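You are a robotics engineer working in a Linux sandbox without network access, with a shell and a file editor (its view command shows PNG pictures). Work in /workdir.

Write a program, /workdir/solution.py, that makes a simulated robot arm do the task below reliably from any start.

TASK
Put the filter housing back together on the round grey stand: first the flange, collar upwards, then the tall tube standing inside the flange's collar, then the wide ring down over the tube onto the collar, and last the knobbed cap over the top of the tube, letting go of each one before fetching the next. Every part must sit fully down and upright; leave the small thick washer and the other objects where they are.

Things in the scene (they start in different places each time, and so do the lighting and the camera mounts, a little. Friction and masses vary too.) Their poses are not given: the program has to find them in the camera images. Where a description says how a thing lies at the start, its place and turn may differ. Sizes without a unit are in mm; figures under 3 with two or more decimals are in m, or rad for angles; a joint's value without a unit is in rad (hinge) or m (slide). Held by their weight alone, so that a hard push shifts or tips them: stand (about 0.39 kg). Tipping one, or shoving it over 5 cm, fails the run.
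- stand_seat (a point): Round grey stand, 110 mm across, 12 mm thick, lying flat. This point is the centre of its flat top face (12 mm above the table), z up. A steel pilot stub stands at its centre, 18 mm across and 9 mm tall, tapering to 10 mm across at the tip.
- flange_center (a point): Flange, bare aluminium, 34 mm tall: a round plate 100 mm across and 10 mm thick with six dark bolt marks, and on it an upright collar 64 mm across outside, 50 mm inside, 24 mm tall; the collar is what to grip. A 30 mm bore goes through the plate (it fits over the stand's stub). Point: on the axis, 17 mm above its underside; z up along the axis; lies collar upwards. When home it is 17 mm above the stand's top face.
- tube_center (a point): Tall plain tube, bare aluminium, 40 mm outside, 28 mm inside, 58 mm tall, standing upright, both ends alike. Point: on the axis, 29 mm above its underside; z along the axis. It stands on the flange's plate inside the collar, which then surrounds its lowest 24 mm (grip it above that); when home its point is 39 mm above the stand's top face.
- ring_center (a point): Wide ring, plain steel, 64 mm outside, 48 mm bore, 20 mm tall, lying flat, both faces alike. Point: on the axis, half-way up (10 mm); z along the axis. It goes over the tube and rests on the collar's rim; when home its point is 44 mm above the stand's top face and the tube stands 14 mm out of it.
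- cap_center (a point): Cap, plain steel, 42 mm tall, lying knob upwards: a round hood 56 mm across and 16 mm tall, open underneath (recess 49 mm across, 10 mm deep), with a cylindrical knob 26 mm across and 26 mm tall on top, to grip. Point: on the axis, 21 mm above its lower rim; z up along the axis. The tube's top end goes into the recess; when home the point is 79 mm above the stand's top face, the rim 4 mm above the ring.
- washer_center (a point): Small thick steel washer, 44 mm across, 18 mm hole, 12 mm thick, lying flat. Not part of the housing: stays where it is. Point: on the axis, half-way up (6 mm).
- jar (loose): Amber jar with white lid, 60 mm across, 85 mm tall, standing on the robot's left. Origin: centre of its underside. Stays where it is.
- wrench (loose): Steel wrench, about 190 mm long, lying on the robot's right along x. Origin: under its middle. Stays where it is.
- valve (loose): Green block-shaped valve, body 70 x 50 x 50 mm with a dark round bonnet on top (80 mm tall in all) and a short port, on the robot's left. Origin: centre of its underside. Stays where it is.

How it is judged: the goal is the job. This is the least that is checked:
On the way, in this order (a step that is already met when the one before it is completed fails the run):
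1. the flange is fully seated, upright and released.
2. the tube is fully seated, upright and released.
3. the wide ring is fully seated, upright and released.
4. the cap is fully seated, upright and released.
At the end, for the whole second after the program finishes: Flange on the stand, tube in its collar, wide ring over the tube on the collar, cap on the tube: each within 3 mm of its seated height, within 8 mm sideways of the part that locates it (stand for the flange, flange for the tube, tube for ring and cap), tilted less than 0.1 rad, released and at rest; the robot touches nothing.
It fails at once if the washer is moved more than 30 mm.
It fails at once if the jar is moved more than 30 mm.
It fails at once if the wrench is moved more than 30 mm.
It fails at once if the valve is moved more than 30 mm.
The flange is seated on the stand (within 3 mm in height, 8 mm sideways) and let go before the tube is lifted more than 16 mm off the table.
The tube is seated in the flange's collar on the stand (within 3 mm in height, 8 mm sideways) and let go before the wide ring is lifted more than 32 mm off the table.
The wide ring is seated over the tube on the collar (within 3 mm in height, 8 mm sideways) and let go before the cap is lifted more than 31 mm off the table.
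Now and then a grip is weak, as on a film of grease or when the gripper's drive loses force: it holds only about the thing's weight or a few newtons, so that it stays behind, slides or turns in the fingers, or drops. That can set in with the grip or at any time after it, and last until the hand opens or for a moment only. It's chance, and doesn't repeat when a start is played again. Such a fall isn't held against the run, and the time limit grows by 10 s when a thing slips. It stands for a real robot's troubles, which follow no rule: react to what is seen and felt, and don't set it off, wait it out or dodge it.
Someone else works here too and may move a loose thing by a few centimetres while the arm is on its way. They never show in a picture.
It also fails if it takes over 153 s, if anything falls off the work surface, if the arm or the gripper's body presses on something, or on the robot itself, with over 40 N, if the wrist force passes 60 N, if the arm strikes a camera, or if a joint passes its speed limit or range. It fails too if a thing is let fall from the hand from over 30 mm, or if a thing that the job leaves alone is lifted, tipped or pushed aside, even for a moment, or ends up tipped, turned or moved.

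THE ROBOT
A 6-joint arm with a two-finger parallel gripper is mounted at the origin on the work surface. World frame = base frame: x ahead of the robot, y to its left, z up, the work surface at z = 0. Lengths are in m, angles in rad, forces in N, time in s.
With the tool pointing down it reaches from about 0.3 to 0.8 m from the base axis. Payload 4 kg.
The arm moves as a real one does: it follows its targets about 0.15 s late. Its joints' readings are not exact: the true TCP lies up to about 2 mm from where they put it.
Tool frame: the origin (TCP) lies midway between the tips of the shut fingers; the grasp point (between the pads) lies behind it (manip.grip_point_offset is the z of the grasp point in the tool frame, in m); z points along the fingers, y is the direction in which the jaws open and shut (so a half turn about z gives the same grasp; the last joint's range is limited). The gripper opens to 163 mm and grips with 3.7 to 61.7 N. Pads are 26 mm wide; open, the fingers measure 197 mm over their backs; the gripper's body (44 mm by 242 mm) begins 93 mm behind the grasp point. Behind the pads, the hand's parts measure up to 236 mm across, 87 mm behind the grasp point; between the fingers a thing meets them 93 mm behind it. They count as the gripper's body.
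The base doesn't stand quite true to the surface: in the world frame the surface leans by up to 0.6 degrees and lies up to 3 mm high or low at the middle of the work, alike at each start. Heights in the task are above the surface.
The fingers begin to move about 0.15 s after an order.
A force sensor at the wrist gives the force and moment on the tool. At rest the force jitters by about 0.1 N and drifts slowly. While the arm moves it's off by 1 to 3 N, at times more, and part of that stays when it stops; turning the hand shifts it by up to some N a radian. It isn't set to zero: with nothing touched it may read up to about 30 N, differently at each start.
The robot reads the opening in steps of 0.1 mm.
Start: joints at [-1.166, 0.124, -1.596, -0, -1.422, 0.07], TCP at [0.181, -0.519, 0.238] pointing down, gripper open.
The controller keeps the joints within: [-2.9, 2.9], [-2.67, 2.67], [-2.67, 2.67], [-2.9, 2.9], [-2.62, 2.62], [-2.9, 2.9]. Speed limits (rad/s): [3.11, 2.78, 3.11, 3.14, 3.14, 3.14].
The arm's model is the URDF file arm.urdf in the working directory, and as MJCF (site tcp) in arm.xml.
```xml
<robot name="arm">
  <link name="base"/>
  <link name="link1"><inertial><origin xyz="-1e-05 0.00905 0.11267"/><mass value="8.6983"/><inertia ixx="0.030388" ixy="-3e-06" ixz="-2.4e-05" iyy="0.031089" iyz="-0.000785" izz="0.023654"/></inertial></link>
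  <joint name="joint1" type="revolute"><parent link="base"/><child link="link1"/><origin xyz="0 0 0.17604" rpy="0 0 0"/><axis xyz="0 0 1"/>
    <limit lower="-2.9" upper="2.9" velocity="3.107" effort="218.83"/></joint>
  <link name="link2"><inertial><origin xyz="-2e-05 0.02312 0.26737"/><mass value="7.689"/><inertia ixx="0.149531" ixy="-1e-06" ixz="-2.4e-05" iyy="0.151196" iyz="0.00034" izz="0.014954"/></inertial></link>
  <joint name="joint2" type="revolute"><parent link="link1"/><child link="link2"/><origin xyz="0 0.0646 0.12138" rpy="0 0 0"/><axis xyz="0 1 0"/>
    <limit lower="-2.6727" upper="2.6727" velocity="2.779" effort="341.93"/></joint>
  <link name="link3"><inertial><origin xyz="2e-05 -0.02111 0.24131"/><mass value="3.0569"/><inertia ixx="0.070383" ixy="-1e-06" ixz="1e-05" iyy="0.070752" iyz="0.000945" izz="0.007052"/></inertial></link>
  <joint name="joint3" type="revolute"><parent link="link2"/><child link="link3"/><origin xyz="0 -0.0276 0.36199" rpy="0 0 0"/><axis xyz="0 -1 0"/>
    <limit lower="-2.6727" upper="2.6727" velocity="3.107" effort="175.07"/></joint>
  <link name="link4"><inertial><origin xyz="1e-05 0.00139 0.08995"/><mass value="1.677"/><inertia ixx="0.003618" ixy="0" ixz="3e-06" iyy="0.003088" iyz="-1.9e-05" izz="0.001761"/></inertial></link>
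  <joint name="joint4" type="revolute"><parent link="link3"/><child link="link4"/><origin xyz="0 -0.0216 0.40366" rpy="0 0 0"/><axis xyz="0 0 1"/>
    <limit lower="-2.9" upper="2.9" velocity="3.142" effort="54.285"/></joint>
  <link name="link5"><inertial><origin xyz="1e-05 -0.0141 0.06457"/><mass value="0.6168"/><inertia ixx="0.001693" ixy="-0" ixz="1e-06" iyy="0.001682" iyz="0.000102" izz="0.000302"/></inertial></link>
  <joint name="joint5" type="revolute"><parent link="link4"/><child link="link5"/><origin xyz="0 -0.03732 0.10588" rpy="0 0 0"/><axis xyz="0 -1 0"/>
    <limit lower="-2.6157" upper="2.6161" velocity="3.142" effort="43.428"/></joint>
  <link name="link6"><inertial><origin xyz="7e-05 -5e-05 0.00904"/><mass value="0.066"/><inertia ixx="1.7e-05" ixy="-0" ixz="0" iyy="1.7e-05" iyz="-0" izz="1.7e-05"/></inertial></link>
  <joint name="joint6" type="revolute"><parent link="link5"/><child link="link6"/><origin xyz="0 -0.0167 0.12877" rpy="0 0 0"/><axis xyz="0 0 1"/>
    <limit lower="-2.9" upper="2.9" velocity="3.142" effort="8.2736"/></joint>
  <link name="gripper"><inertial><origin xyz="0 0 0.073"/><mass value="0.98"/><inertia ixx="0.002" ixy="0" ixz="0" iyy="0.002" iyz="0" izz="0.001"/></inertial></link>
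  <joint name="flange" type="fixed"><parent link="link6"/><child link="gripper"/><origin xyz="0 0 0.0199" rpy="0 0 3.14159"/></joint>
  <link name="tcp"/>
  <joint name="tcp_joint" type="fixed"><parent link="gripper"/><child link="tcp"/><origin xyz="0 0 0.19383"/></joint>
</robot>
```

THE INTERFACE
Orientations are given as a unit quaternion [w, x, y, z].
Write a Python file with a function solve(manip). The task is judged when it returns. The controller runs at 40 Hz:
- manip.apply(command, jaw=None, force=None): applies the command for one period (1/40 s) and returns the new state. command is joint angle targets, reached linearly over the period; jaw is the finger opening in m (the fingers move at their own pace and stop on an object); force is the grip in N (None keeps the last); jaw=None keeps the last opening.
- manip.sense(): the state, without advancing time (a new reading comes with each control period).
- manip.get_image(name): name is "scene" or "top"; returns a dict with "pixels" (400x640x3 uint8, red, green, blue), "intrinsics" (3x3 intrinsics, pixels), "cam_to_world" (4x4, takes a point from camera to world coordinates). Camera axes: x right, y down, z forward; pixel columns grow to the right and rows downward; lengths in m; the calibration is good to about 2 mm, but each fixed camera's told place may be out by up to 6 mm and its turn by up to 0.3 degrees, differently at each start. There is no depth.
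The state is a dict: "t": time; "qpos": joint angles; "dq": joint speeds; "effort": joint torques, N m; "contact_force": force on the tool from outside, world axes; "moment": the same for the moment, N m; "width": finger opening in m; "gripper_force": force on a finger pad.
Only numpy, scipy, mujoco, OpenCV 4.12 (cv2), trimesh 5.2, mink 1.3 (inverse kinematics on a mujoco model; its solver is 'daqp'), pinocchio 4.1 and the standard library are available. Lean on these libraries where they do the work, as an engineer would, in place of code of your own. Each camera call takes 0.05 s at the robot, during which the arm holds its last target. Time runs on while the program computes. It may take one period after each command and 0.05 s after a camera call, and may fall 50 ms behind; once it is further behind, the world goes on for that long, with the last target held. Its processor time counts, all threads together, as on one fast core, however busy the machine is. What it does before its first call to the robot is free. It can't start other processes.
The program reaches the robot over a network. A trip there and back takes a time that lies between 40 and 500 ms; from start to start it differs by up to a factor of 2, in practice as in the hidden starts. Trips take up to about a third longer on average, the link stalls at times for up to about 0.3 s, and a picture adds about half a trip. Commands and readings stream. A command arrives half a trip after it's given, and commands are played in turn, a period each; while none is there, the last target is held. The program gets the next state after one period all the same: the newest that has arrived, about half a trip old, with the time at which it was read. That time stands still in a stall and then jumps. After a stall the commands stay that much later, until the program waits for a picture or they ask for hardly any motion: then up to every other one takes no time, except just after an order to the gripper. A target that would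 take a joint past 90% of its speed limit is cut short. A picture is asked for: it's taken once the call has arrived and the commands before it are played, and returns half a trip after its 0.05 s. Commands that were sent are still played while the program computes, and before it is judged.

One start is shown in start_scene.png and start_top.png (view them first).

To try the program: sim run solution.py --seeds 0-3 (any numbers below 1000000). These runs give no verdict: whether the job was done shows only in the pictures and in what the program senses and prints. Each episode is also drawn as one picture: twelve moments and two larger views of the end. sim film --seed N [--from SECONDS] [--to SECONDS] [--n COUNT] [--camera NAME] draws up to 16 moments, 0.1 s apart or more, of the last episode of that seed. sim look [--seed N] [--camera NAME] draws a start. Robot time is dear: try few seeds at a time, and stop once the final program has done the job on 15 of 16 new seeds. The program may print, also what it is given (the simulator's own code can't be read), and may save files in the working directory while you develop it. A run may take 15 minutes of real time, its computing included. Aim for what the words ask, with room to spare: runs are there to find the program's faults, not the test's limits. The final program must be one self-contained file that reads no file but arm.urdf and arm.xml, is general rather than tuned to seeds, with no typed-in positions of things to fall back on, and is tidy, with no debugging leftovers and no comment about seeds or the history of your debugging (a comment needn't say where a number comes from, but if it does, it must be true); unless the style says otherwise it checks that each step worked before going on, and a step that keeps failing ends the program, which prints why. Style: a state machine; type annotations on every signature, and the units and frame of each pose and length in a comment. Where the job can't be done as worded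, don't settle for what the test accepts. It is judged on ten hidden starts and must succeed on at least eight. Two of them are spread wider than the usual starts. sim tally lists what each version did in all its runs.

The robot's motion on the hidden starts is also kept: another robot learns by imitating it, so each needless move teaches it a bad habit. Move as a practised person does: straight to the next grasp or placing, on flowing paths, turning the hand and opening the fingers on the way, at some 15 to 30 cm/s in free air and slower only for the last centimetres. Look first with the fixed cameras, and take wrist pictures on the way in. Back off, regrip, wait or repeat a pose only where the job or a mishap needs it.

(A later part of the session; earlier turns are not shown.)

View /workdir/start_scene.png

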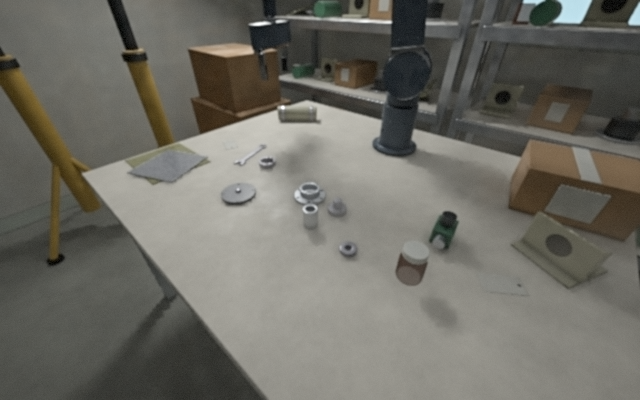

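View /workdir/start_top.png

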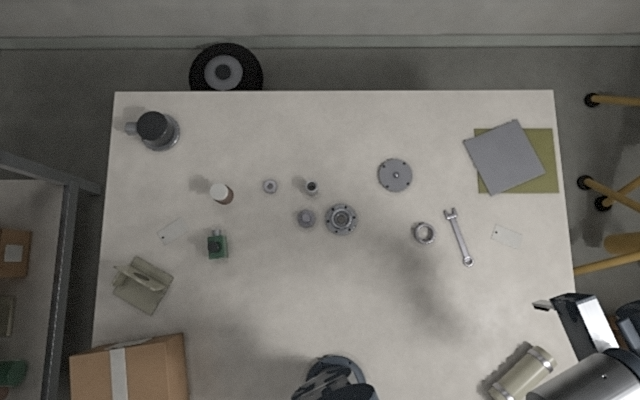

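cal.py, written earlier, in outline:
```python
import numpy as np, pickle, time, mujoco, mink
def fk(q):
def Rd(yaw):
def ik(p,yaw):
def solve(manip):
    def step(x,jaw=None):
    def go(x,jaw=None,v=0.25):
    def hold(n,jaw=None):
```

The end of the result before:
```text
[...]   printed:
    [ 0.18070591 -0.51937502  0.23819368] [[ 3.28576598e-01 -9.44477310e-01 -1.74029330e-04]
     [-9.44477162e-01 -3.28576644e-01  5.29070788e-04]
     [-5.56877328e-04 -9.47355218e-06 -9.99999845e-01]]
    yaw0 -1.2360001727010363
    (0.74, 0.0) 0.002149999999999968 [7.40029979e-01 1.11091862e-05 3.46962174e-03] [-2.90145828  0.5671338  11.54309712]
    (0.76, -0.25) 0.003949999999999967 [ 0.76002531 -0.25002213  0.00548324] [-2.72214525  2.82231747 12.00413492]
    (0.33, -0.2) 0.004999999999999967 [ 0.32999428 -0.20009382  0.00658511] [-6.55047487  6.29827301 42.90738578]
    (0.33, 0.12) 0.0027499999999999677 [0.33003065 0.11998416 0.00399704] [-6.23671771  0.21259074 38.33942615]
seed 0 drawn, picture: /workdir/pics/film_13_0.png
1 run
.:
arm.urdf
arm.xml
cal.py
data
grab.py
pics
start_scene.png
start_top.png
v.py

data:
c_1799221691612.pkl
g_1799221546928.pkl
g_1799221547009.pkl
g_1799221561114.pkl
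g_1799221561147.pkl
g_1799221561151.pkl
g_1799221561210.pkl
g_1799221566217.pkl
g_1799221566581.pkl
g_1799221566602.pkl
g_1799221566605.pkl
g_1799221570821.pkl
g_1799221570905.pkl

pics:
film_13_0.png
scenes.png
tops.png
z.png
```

```bash
cd /workdir; cat > v2.py <<'E'
import pickle,glob,cv2,numpy as np
import matplotlib
E
python v2.py; cat > v2.py <<'E'
import pickle,glob,cv2,numpy as np
from cal import fk
np.set_printoptions(precision=4,suppress=True,linewidth=160)
log,pics=pickle.load(open(sorted(glob.glob('data/c_*.pkl'))[-1],'rb'))
def proj(im,P):
    T=np.linalg.inv(im['cam_to_world']); c=T[:3,:3]@P+T[:3,3]; u=im['intrinsics']@c; return u[:2]/u[2]
rows=[]
for s,t,sc in pics[:8]:
    p,_=fk(s['qpos']); u=proj(sc,p+[0,0,.06])
    c=cv2.getRectSubPix(sc['pixels'],(200,200),tuple(np.round(u))); rows.append(cv2.resize(c,None,fx=2.5,fy=2.5,interpolation=cv2.INTER_CUBIC))
cv2.imwrite('pics/z.png',np.vstack([np.hstack(rows[:4]),np.hstack(rows[4:])])[:,:,::-1])
cv2.imwrite('pics/z2.png',np.vstack([np.hstack([pics[3*r+c][1]['pixels'] for c in range(3)]) for r in range(3)])[:,:,::-1])
F=np.array([s['contact_force'] for x,q,s in log]); 
i=np.argmax(F[:,2])
for k in range(i-25,i+20):
    x,q,s=log[k]; print(k,s['t'],x[2],fk(s['qpos'])[0],s['contact_force'],s['moment'])
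for k in range(20,140,3):
    x,q,s=log[k]; print(k,s['t'],x[:3],fk(s['qpos'])[0],s['contact_force'],s['width'])
E
python v2.py
```

View /workdir/pics/z.png

View /workdir/pics/z2.png

View /workdir/pics/film_13_0.png

```text
1225 33.6167 0.004999999999999967 [ 0.33   -0.2001  0.0066] [-7.1764  7.3426 19.7569] [ 0.6312  1.0478 -0.0124]
1226 33.6417 0.004999999999999967 [ 0.33   -0.2001  0.0066] [-7.5226  7.8639 22.8922] [ 0.7139  1.1523 -0.0123]
1227 33.6667 0.004999999999999967 [ 0.33   -0.2001  0.0066] [-8.0378  8.3915 26.8227] [ 0.8301  1.2705 -0.0156]
1228 33.6917 0.004999999999999967 [ 0.33   -0.2001  0.0066] [-8.6348  9.1603 30.191 ] [ 0.9347  1.3812 -0.0219]
1229 33.725 0.004999999999999967 [ 0.33   -0.2001  0.0066] [-9.0338  9.5998 33.1201] [ 1.0118  1.4791 -0.0214]
1230 33.7417 0.004999999999999967 [ 0.33   -0.2001  0.0066] [-9.1165  9.5663 33.317 ] [ 1.0248  1.4896 -0.0196]
1231 33.7667 0.004999999999999967 [ 0.33   -0.2001  0.0066] [-9.0261  9.6277 33.4145] [ 1.0227  1.4893 -0.0183]
1232 33.7917 0.004999999999999967 [ 0.33   -0.2001  0.0066] [-9.1002  9.6004 33.4931] [ 1.0203  1.4883 -0.0206]
1233 33.8167 0.004999999999999967 [ 0.33   -0.2001  0.0066] [-9.025   9.6138 33.4659] [ 1.0265  1.4878 -0.0157]
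1234 33.8417 0.004999999999999967 [ 0.33   -0.2001  0.0066] [-9.0062  9.579  33.4567] [ 1.0313  1.4876 -0.0224]
1235 33.8667 0.004999999999999967 [ 0.33   -0.2001  0.0066] [-9.1266  9.6377 33.4683] [ 1.0223  1.4937 -0.0249]
1236 33.8917 0.004999999999999967 [ 0.33   -0.2001  0.0066] [-9.0455  9.6021 33.506 ] [ 1.0238  1.4923 -0.0147]
1237 33.9167 0.004999999999999967 [ 0.33   -0.2001  0.0066] [-9.1172  9.5221 33.4867] [ 1.0288  1.4911 -0.025 ]
1238 33.9417 0.004999999999999967 [ 0.33   -0.2001  0.0066] [-9.1281  9.642  33.4101] [ 1.0264  1.4874 -0.0276]
1239 33.9667 0.004999999999999967 [ 0.33   -0.2001  0.0066] [-9.1996  9.5652 33.4049] [ 1.0266  1.4855 -0.021 ]
1240 33.9917 0.004999999999999967 [ 0.33   -0.2001  0.0066] [-9.0075  9.5637 33.429 ] [ 1.0237  1.4941 -0.0225]
1241 34.0167 0.004999999999999967 [ 0.33   -0.2001  0.0066] [-9.1495  9.6603 33.4797] [ 1.0235  1.486  -0.0266]
1242 34.0417 0.004999999999999967 [ 0.33   -0.2001  0.0066] [-9.0126  9.5842 33.4878] [ 1.0211  1.4949 -0.0188]
1243 34.0667 0.004999999999999967 [ 0.33   -0.2001  0.0066] [-9.1484  9.5956 33.3717] [ 1.0253  1.4915 -0.0274]
1244 34.0917 0.004999999999999967 [ 0.33   -0.2001  0.0066] [-9.0191  9.6362 33.4699] [ 1.0255  1.4915 -0.0145]
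1245 34.1167 0.004999999999999967 [ 0.33   -0.2001  0.0066] [-9.0434  9.6313 33.4859] [ 1.0253  1.4852 -0.024 ]
1246 34.1417 0.004999999999999967 [ 0.33   -0.2001  0.0066] [-9.0569  9.5248 33.4886] [ 1.0222  1.4848 -0.022 ]
1247 34.1667 0.004999999999999967 [ 0.33   -0.2001  0.0066] [-9.1108  9.5621 33.3814] [ 1.0284  1.4875 -0.02  ]
1248 34.4917 0.00504401234567898 [ 0.33   -0.2001  0.0066] [-8.99    9.6899 33.4899] [ 1.0202  1.4901 -0.0179]
1249 34.5167 0.005334320987654288 [ 0.33   -0.2001  0.0066] [-9.0235  9.5777 33.4825] [ 1.016   1.4872 -0.0194]
1250 34.5417 0.006069999999999968 [ 0.33   -0.2001  0.0066] [-9.071   9.695  33.5865] [ 1.0239  1.4902 -0.0231]
1251 34.5667 0.0074019753086419435 [ 0.33   -0.2001  0.0066] [-9.0653  9.5586 33.5463] [ 1.0304  1.4928 -0.0236]
1252 34.5917 0.009436728395061695 [ 0.33   -0.2001  0.0066] [-9.1043  9.5882 33.4833] [ 1.0226  1.4921 -0.0216]
1253 34.6167 0.01223999999999997 [ 0.33   -0.2001  0.0066] [-9.0441  9.6299 33.4551] [ 1.0295  1.4831 -0.0168]
1254 34.6417 0.015840493827160466 [ 0.33   -0.2001  0.0066] [-9.0385  9.5418 33.4708] [ 1.0295  1.4841 -0.0232]
1255 34.675 0.02023358024691355 [ 0.33   -0.2001  0.0066] [-9.063   9.6229 33.5005] [ 1.0242  1.4839 -0.016 ]
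1256 34.6917 0.025384999999999963 [ 0.33   -0.2001  0.0066] [-8.9345  9.3972 32.1768] [ 1.0008  1.4635 -0.0209]
1257 34.7167 0.031234567901234536 [ 0.33   -0.2001  0.0066] [-5.9232  6.4636 17.3276] [ 0.4936  0.7998 -0.0009]
1258 34.7417 0.037699876543209845 [ 0.3299 -0.2001  0.0068] [-2.0861  2.2384 -7.2636] [-0.1139 -0.0915  0.0628]
1259 34.7667 0.044679999999999984 [ 0.3297 -0.1999  0.0073] [-3.0653  2.6915 -9.8151] [-0.0133  0.1251  0.0402]
1260 34.7917 0.05205919753086419 [ 0.3289 -0.1996  0.0083] [-2.3775  2.6196 -9.254 ] [-0.0244  0.076   0.0417]
1261 34.8167 0.059710617283950614 [ 0.3276 -0.199   0.0098] [-3.5294  3.3627 -9.6763] [0.0031 0.1511 0.0439]
1262 34.8417 0.06749999999999998 [ 0.3263 -0.1983  0.012 ] [ -4.204    3.3251 -10.1654] [0.0037 0.1697 0.0379]
1263 34.8667 0.07528938271604935 [ 0.3251 -0.1978  0.0149] [ -4.3235   4.4377 -10.344 ] [0.0317 0.1817 0.0333]
1264 34.8917 0.08294080246913574 [ 0.3243 -0.1974  0.0188] [ -4.4281   4.3015 -10.0791] [0.0165 0.1696 0.0388]
1265 34.9167 0.09031999999999993 [ 0.3239 -0.1972  0.0236] [ -4.5835   4.0489 -10.7627] [0.0221 0.1649 0.0385]
1266 34.9417 0.09730012345679007 [ 0.3238 -0.1971  0.0293] [ -4.3507   2.913  -10.6664] [0.0244 0.1686 0.0398]
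1267 34.9667 0.10376543209876539 [ 0.324  -0.1972  0.0357] [ -4.3923   1.3971 -10.3724] [0.009  0.1506 0.041 ]
1268 34.9917 0.10961499999999995 [ 0.3244 -0.1974  0.0427] [ -4.2691   2.1244 -11.0407] [0.018  0.1627 0.0386]
1269 35.0167 0.11476641975308637 [ 0.325  -0.1977  0.0502] [ -3.5401   2.6611 -11.2544] [0.0123 0.1561 0.0418]
20 0.8 [ 0.181  -0.5191  0.2381] [ 0.1807 -0.5194  0.2385] [ 2.7249  5.0675 -8.8076] 0.16332
23 0.8667 [ 0.182  -0.5183  0.2377] [ 0.1807 -0.5194  0.2385] [ 2.8026  5.0287 -8.9621] 0.16332
26 0.9417 [ 0.184  -0.5166  0.2371] [ 0.1808 -0.5195  0.2385] [ 2.7902  4.7796 -9.0946] 0.15792
29 1.0167 [ 0.1872 -0.5139  0.236 ] [ 0.1809 -0.5197  0.2388] [ 2.9069  5.1477 -9.1388] 0.14508000000000001
32 1.0917 [ 0.1917 -0.5101  0.2345] [ 0.1821 -0.5194  0.239 ] [ 2.4078  4.9386 -8.7281] 0.13068
35 1.1667 [ 0.1978 -0.505   0.2324] [ 0.1844 -0.5174  0.2382] [ 2.5113  4.9882 -8.8891] 0.11604
38 1.2417 [ 0.2054 -0.4985  0.2298] [ 0.188  -0.5139  0.2364] [ 1.7864  5.4588 -8.8473] 0.10392
41 1.3167 [ 0.2146 -0.4908  0.2267] [ 0.193  -0.5093  0.2343] [ 1.329   5.3223 -9.3521] 0.1008
44 1.3917 [ 0.2253 -0.4818  0.2231] [ 0.1996 -0.5037  0.2319] [ 2.1577  5.9271 -9.3127] 0.1002
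47 1.4667 [ 0.2374 -0.4716  0.219 ] [ 0.2076 -0.4969  0.2292] [ 2.0423  5.0719 -9.0099] 0.10008
50 1.5417 [ 0.2508 -0.4602  0.2144] [ 0.2172 -0.4888  0.226 ] [ 1.4699  5.8437 -8.9032] 0.09996000000000001
53 1.625 [ 0.2654 -0.4479  0.2095] [ 0.2295 -0.4785  0.222 ] [ 1.8789  6.1682 -7.9684] 0.09996000000000001
56 1.7 [ 0.281  -0.4348  0.2042] [ 0.2419 -0.468   0.2178] [ 1.339   5.2146 -8.8791] 0.09996000000000001
59 1.7667 [ 0.2974 -0.4209  0.1987] [ 0.254  -0.4578  0.2138] [ 1.0114  6.7062 -9.6426] 0.09996000000000001
62 1.85 [ 0.3143 -0.4066  0.1929] [ 0.2704 -0.444   0.2083] [ 1.9252  4.7949 -9.2651] 0.09996000000000001
65 1.9167 [ 0.3316 -0.392   0.187 ] [ 0.2843 -0.4322  0.2036] [ 1.994   5.3251 -8.3968] 0.09996000000000001
68 1.9917 [ 0.3491 -0.3773  0.1811] [ 0.3006 -0.4184  0.1981] [ 0.9208  5.6491 -8.76  ] 0.09996000000000001
71 2.0667 [ 0.3664 -0.3627  0.1753] [ 0.3176 -0.4041  0.1926] [ 0.6489  4.5623 -9.6263] 0.09996000000000001
74 2.1417 [ 0.3833 -0.3484  0.1695] [ 0.335  -0.3896  0.1879] [-0.7218  6.2171 -8.7222] 0.09996000000000001
77 2.2167 [ 0.3997 -0.3346  0.164 ] [ 0.3525 -0.3751  0.1829] [-1.2178  4.2407 -8.5518] 0.09996000000000001
80 2.2917 [ 0.4153 -0.3215  0.1587] [ 0.3697 -0.3606  0.1772] [ 0.5704  5.6653 -8.3663] 0.09996000000000001
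83 2.3667 [ 0.4299 -0.3091  0.1538] [ 0.3862 -0.3462  0.1711] [-0.8309  5.0272 -9.3068] 0.09996000000000001
86 2.4417 [ 0.4433 -0.2978  0.1492] [ 0.4012 -0.3316  0.1641] [ -0.4908   6.169  -10.2732] 0.09996000000000001
89 2.5167 [ 0.4554 -0.2876  0.1451] [ 0.4155 -0.3179  0.1576] [-1.6216  4.8314 -9.4615] 0.09996000000000001
92 2.5917 [ 0.4661 -0.2786  0.1415] [ 0.4297 -0.3057  0.1525] [-1.9385  4.853  -8.9851] 0.09996000000000001
95 2.675 [ 0.4753 -0.2708  0.1384] [ 0.4444 -0.2935  0.1478] [-0.7355  5.2974 -9.3262] 0.09996000000000001
98 2.75 [ 0.4829 -0.2644  0.1358] [ 0.4561 -0.2836  0.1438] [-0.5923  5.6948 -9.8844] 0.09996000000000001
101 2.8167 [ 0.489  -0.2593  0.1337] [ 0.4653 -0.2758  0.1407] [-1.2211  5.3072 -8.816 ] 0.09996000000000001
104 2.8917 [ 0.4935 -0.2555  0.1322] [ 0.4744 -0.2685  0.1377] [-1.5163  4.067  -8.5306] 0.09996000000000001
107 2.9667 [ 0.4967 -0.2528  0.1311] [ 0.4823 -0.2628  0.1354] [-1.1826  5.1493 -8.6343] 0.09996000000000001
110 3.0417 [ 0.4987 -0.2511  0.1304] [ 0.4886 -0.2584  0.1335] [-1.5312  4.9265 -8.2036] 0.09996000000000001
113 3.1167 [ 0.4997 -0.2503  0.1301] [ 0.4932 -0.255   0.132 ] [-1.424   4.673  -9.3478] 0.09996000000000001
116 3.2 [ 0.5  -0.25  0.13] [ 0.4965 -0.2525  0.1309] [-2.0692  4.2701 -9.022 ] 0.09996000000000001
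119 3.2667 [ 0.5  -0.25  0.13] [ 0.4981 -0.2513  0.1304] [-1.7586  4.5031 -8.5128] 0.09996000000000001
122 3.3417 [ 0.5  -0.25  0.13] [ 0.4991 -0.2506  0.1302] [-2.0627  4.2835 -9.075 ] 0.09996000000000001
125 3.4167 [ 0.5  -0.25  0.13] [ 0.4995 -0.2503  0.1303] [-2.3789  4.3377 -8.876 ] 0.09996000000000001
128 3.4917 [ 0.5  -0.25  0.13] [ 0.4997 -0.2503  0.1303] [-2.4804  4.545  -8.8347] 0.09996000000000001
131 3.5667 [ 0.5  -0.25  0.13] [ 0.4998 -0.2503  0.1303] [-2.4935  4.4151 -8.8497] 0.09996000000000001
134 3.6417 [ 0.5  -0.25  0.13] [ 0.4998 -0.2502  0.1303] [-2.4693  4.3451 -9.1379] 0.09996000000000001
137 4.025 [ 0.5001 -0.2497  0.13  ] [ 0.5  -0.25  0.13] [-2.4171  4.4715 -8.9481] 0.09996000000000001
Traceback (most recent call last):
  File "/workdir/v2.py", line 2, in <module>
    import matplotlib
ModuleNotFoundError: No module named 'matplotlib'
```

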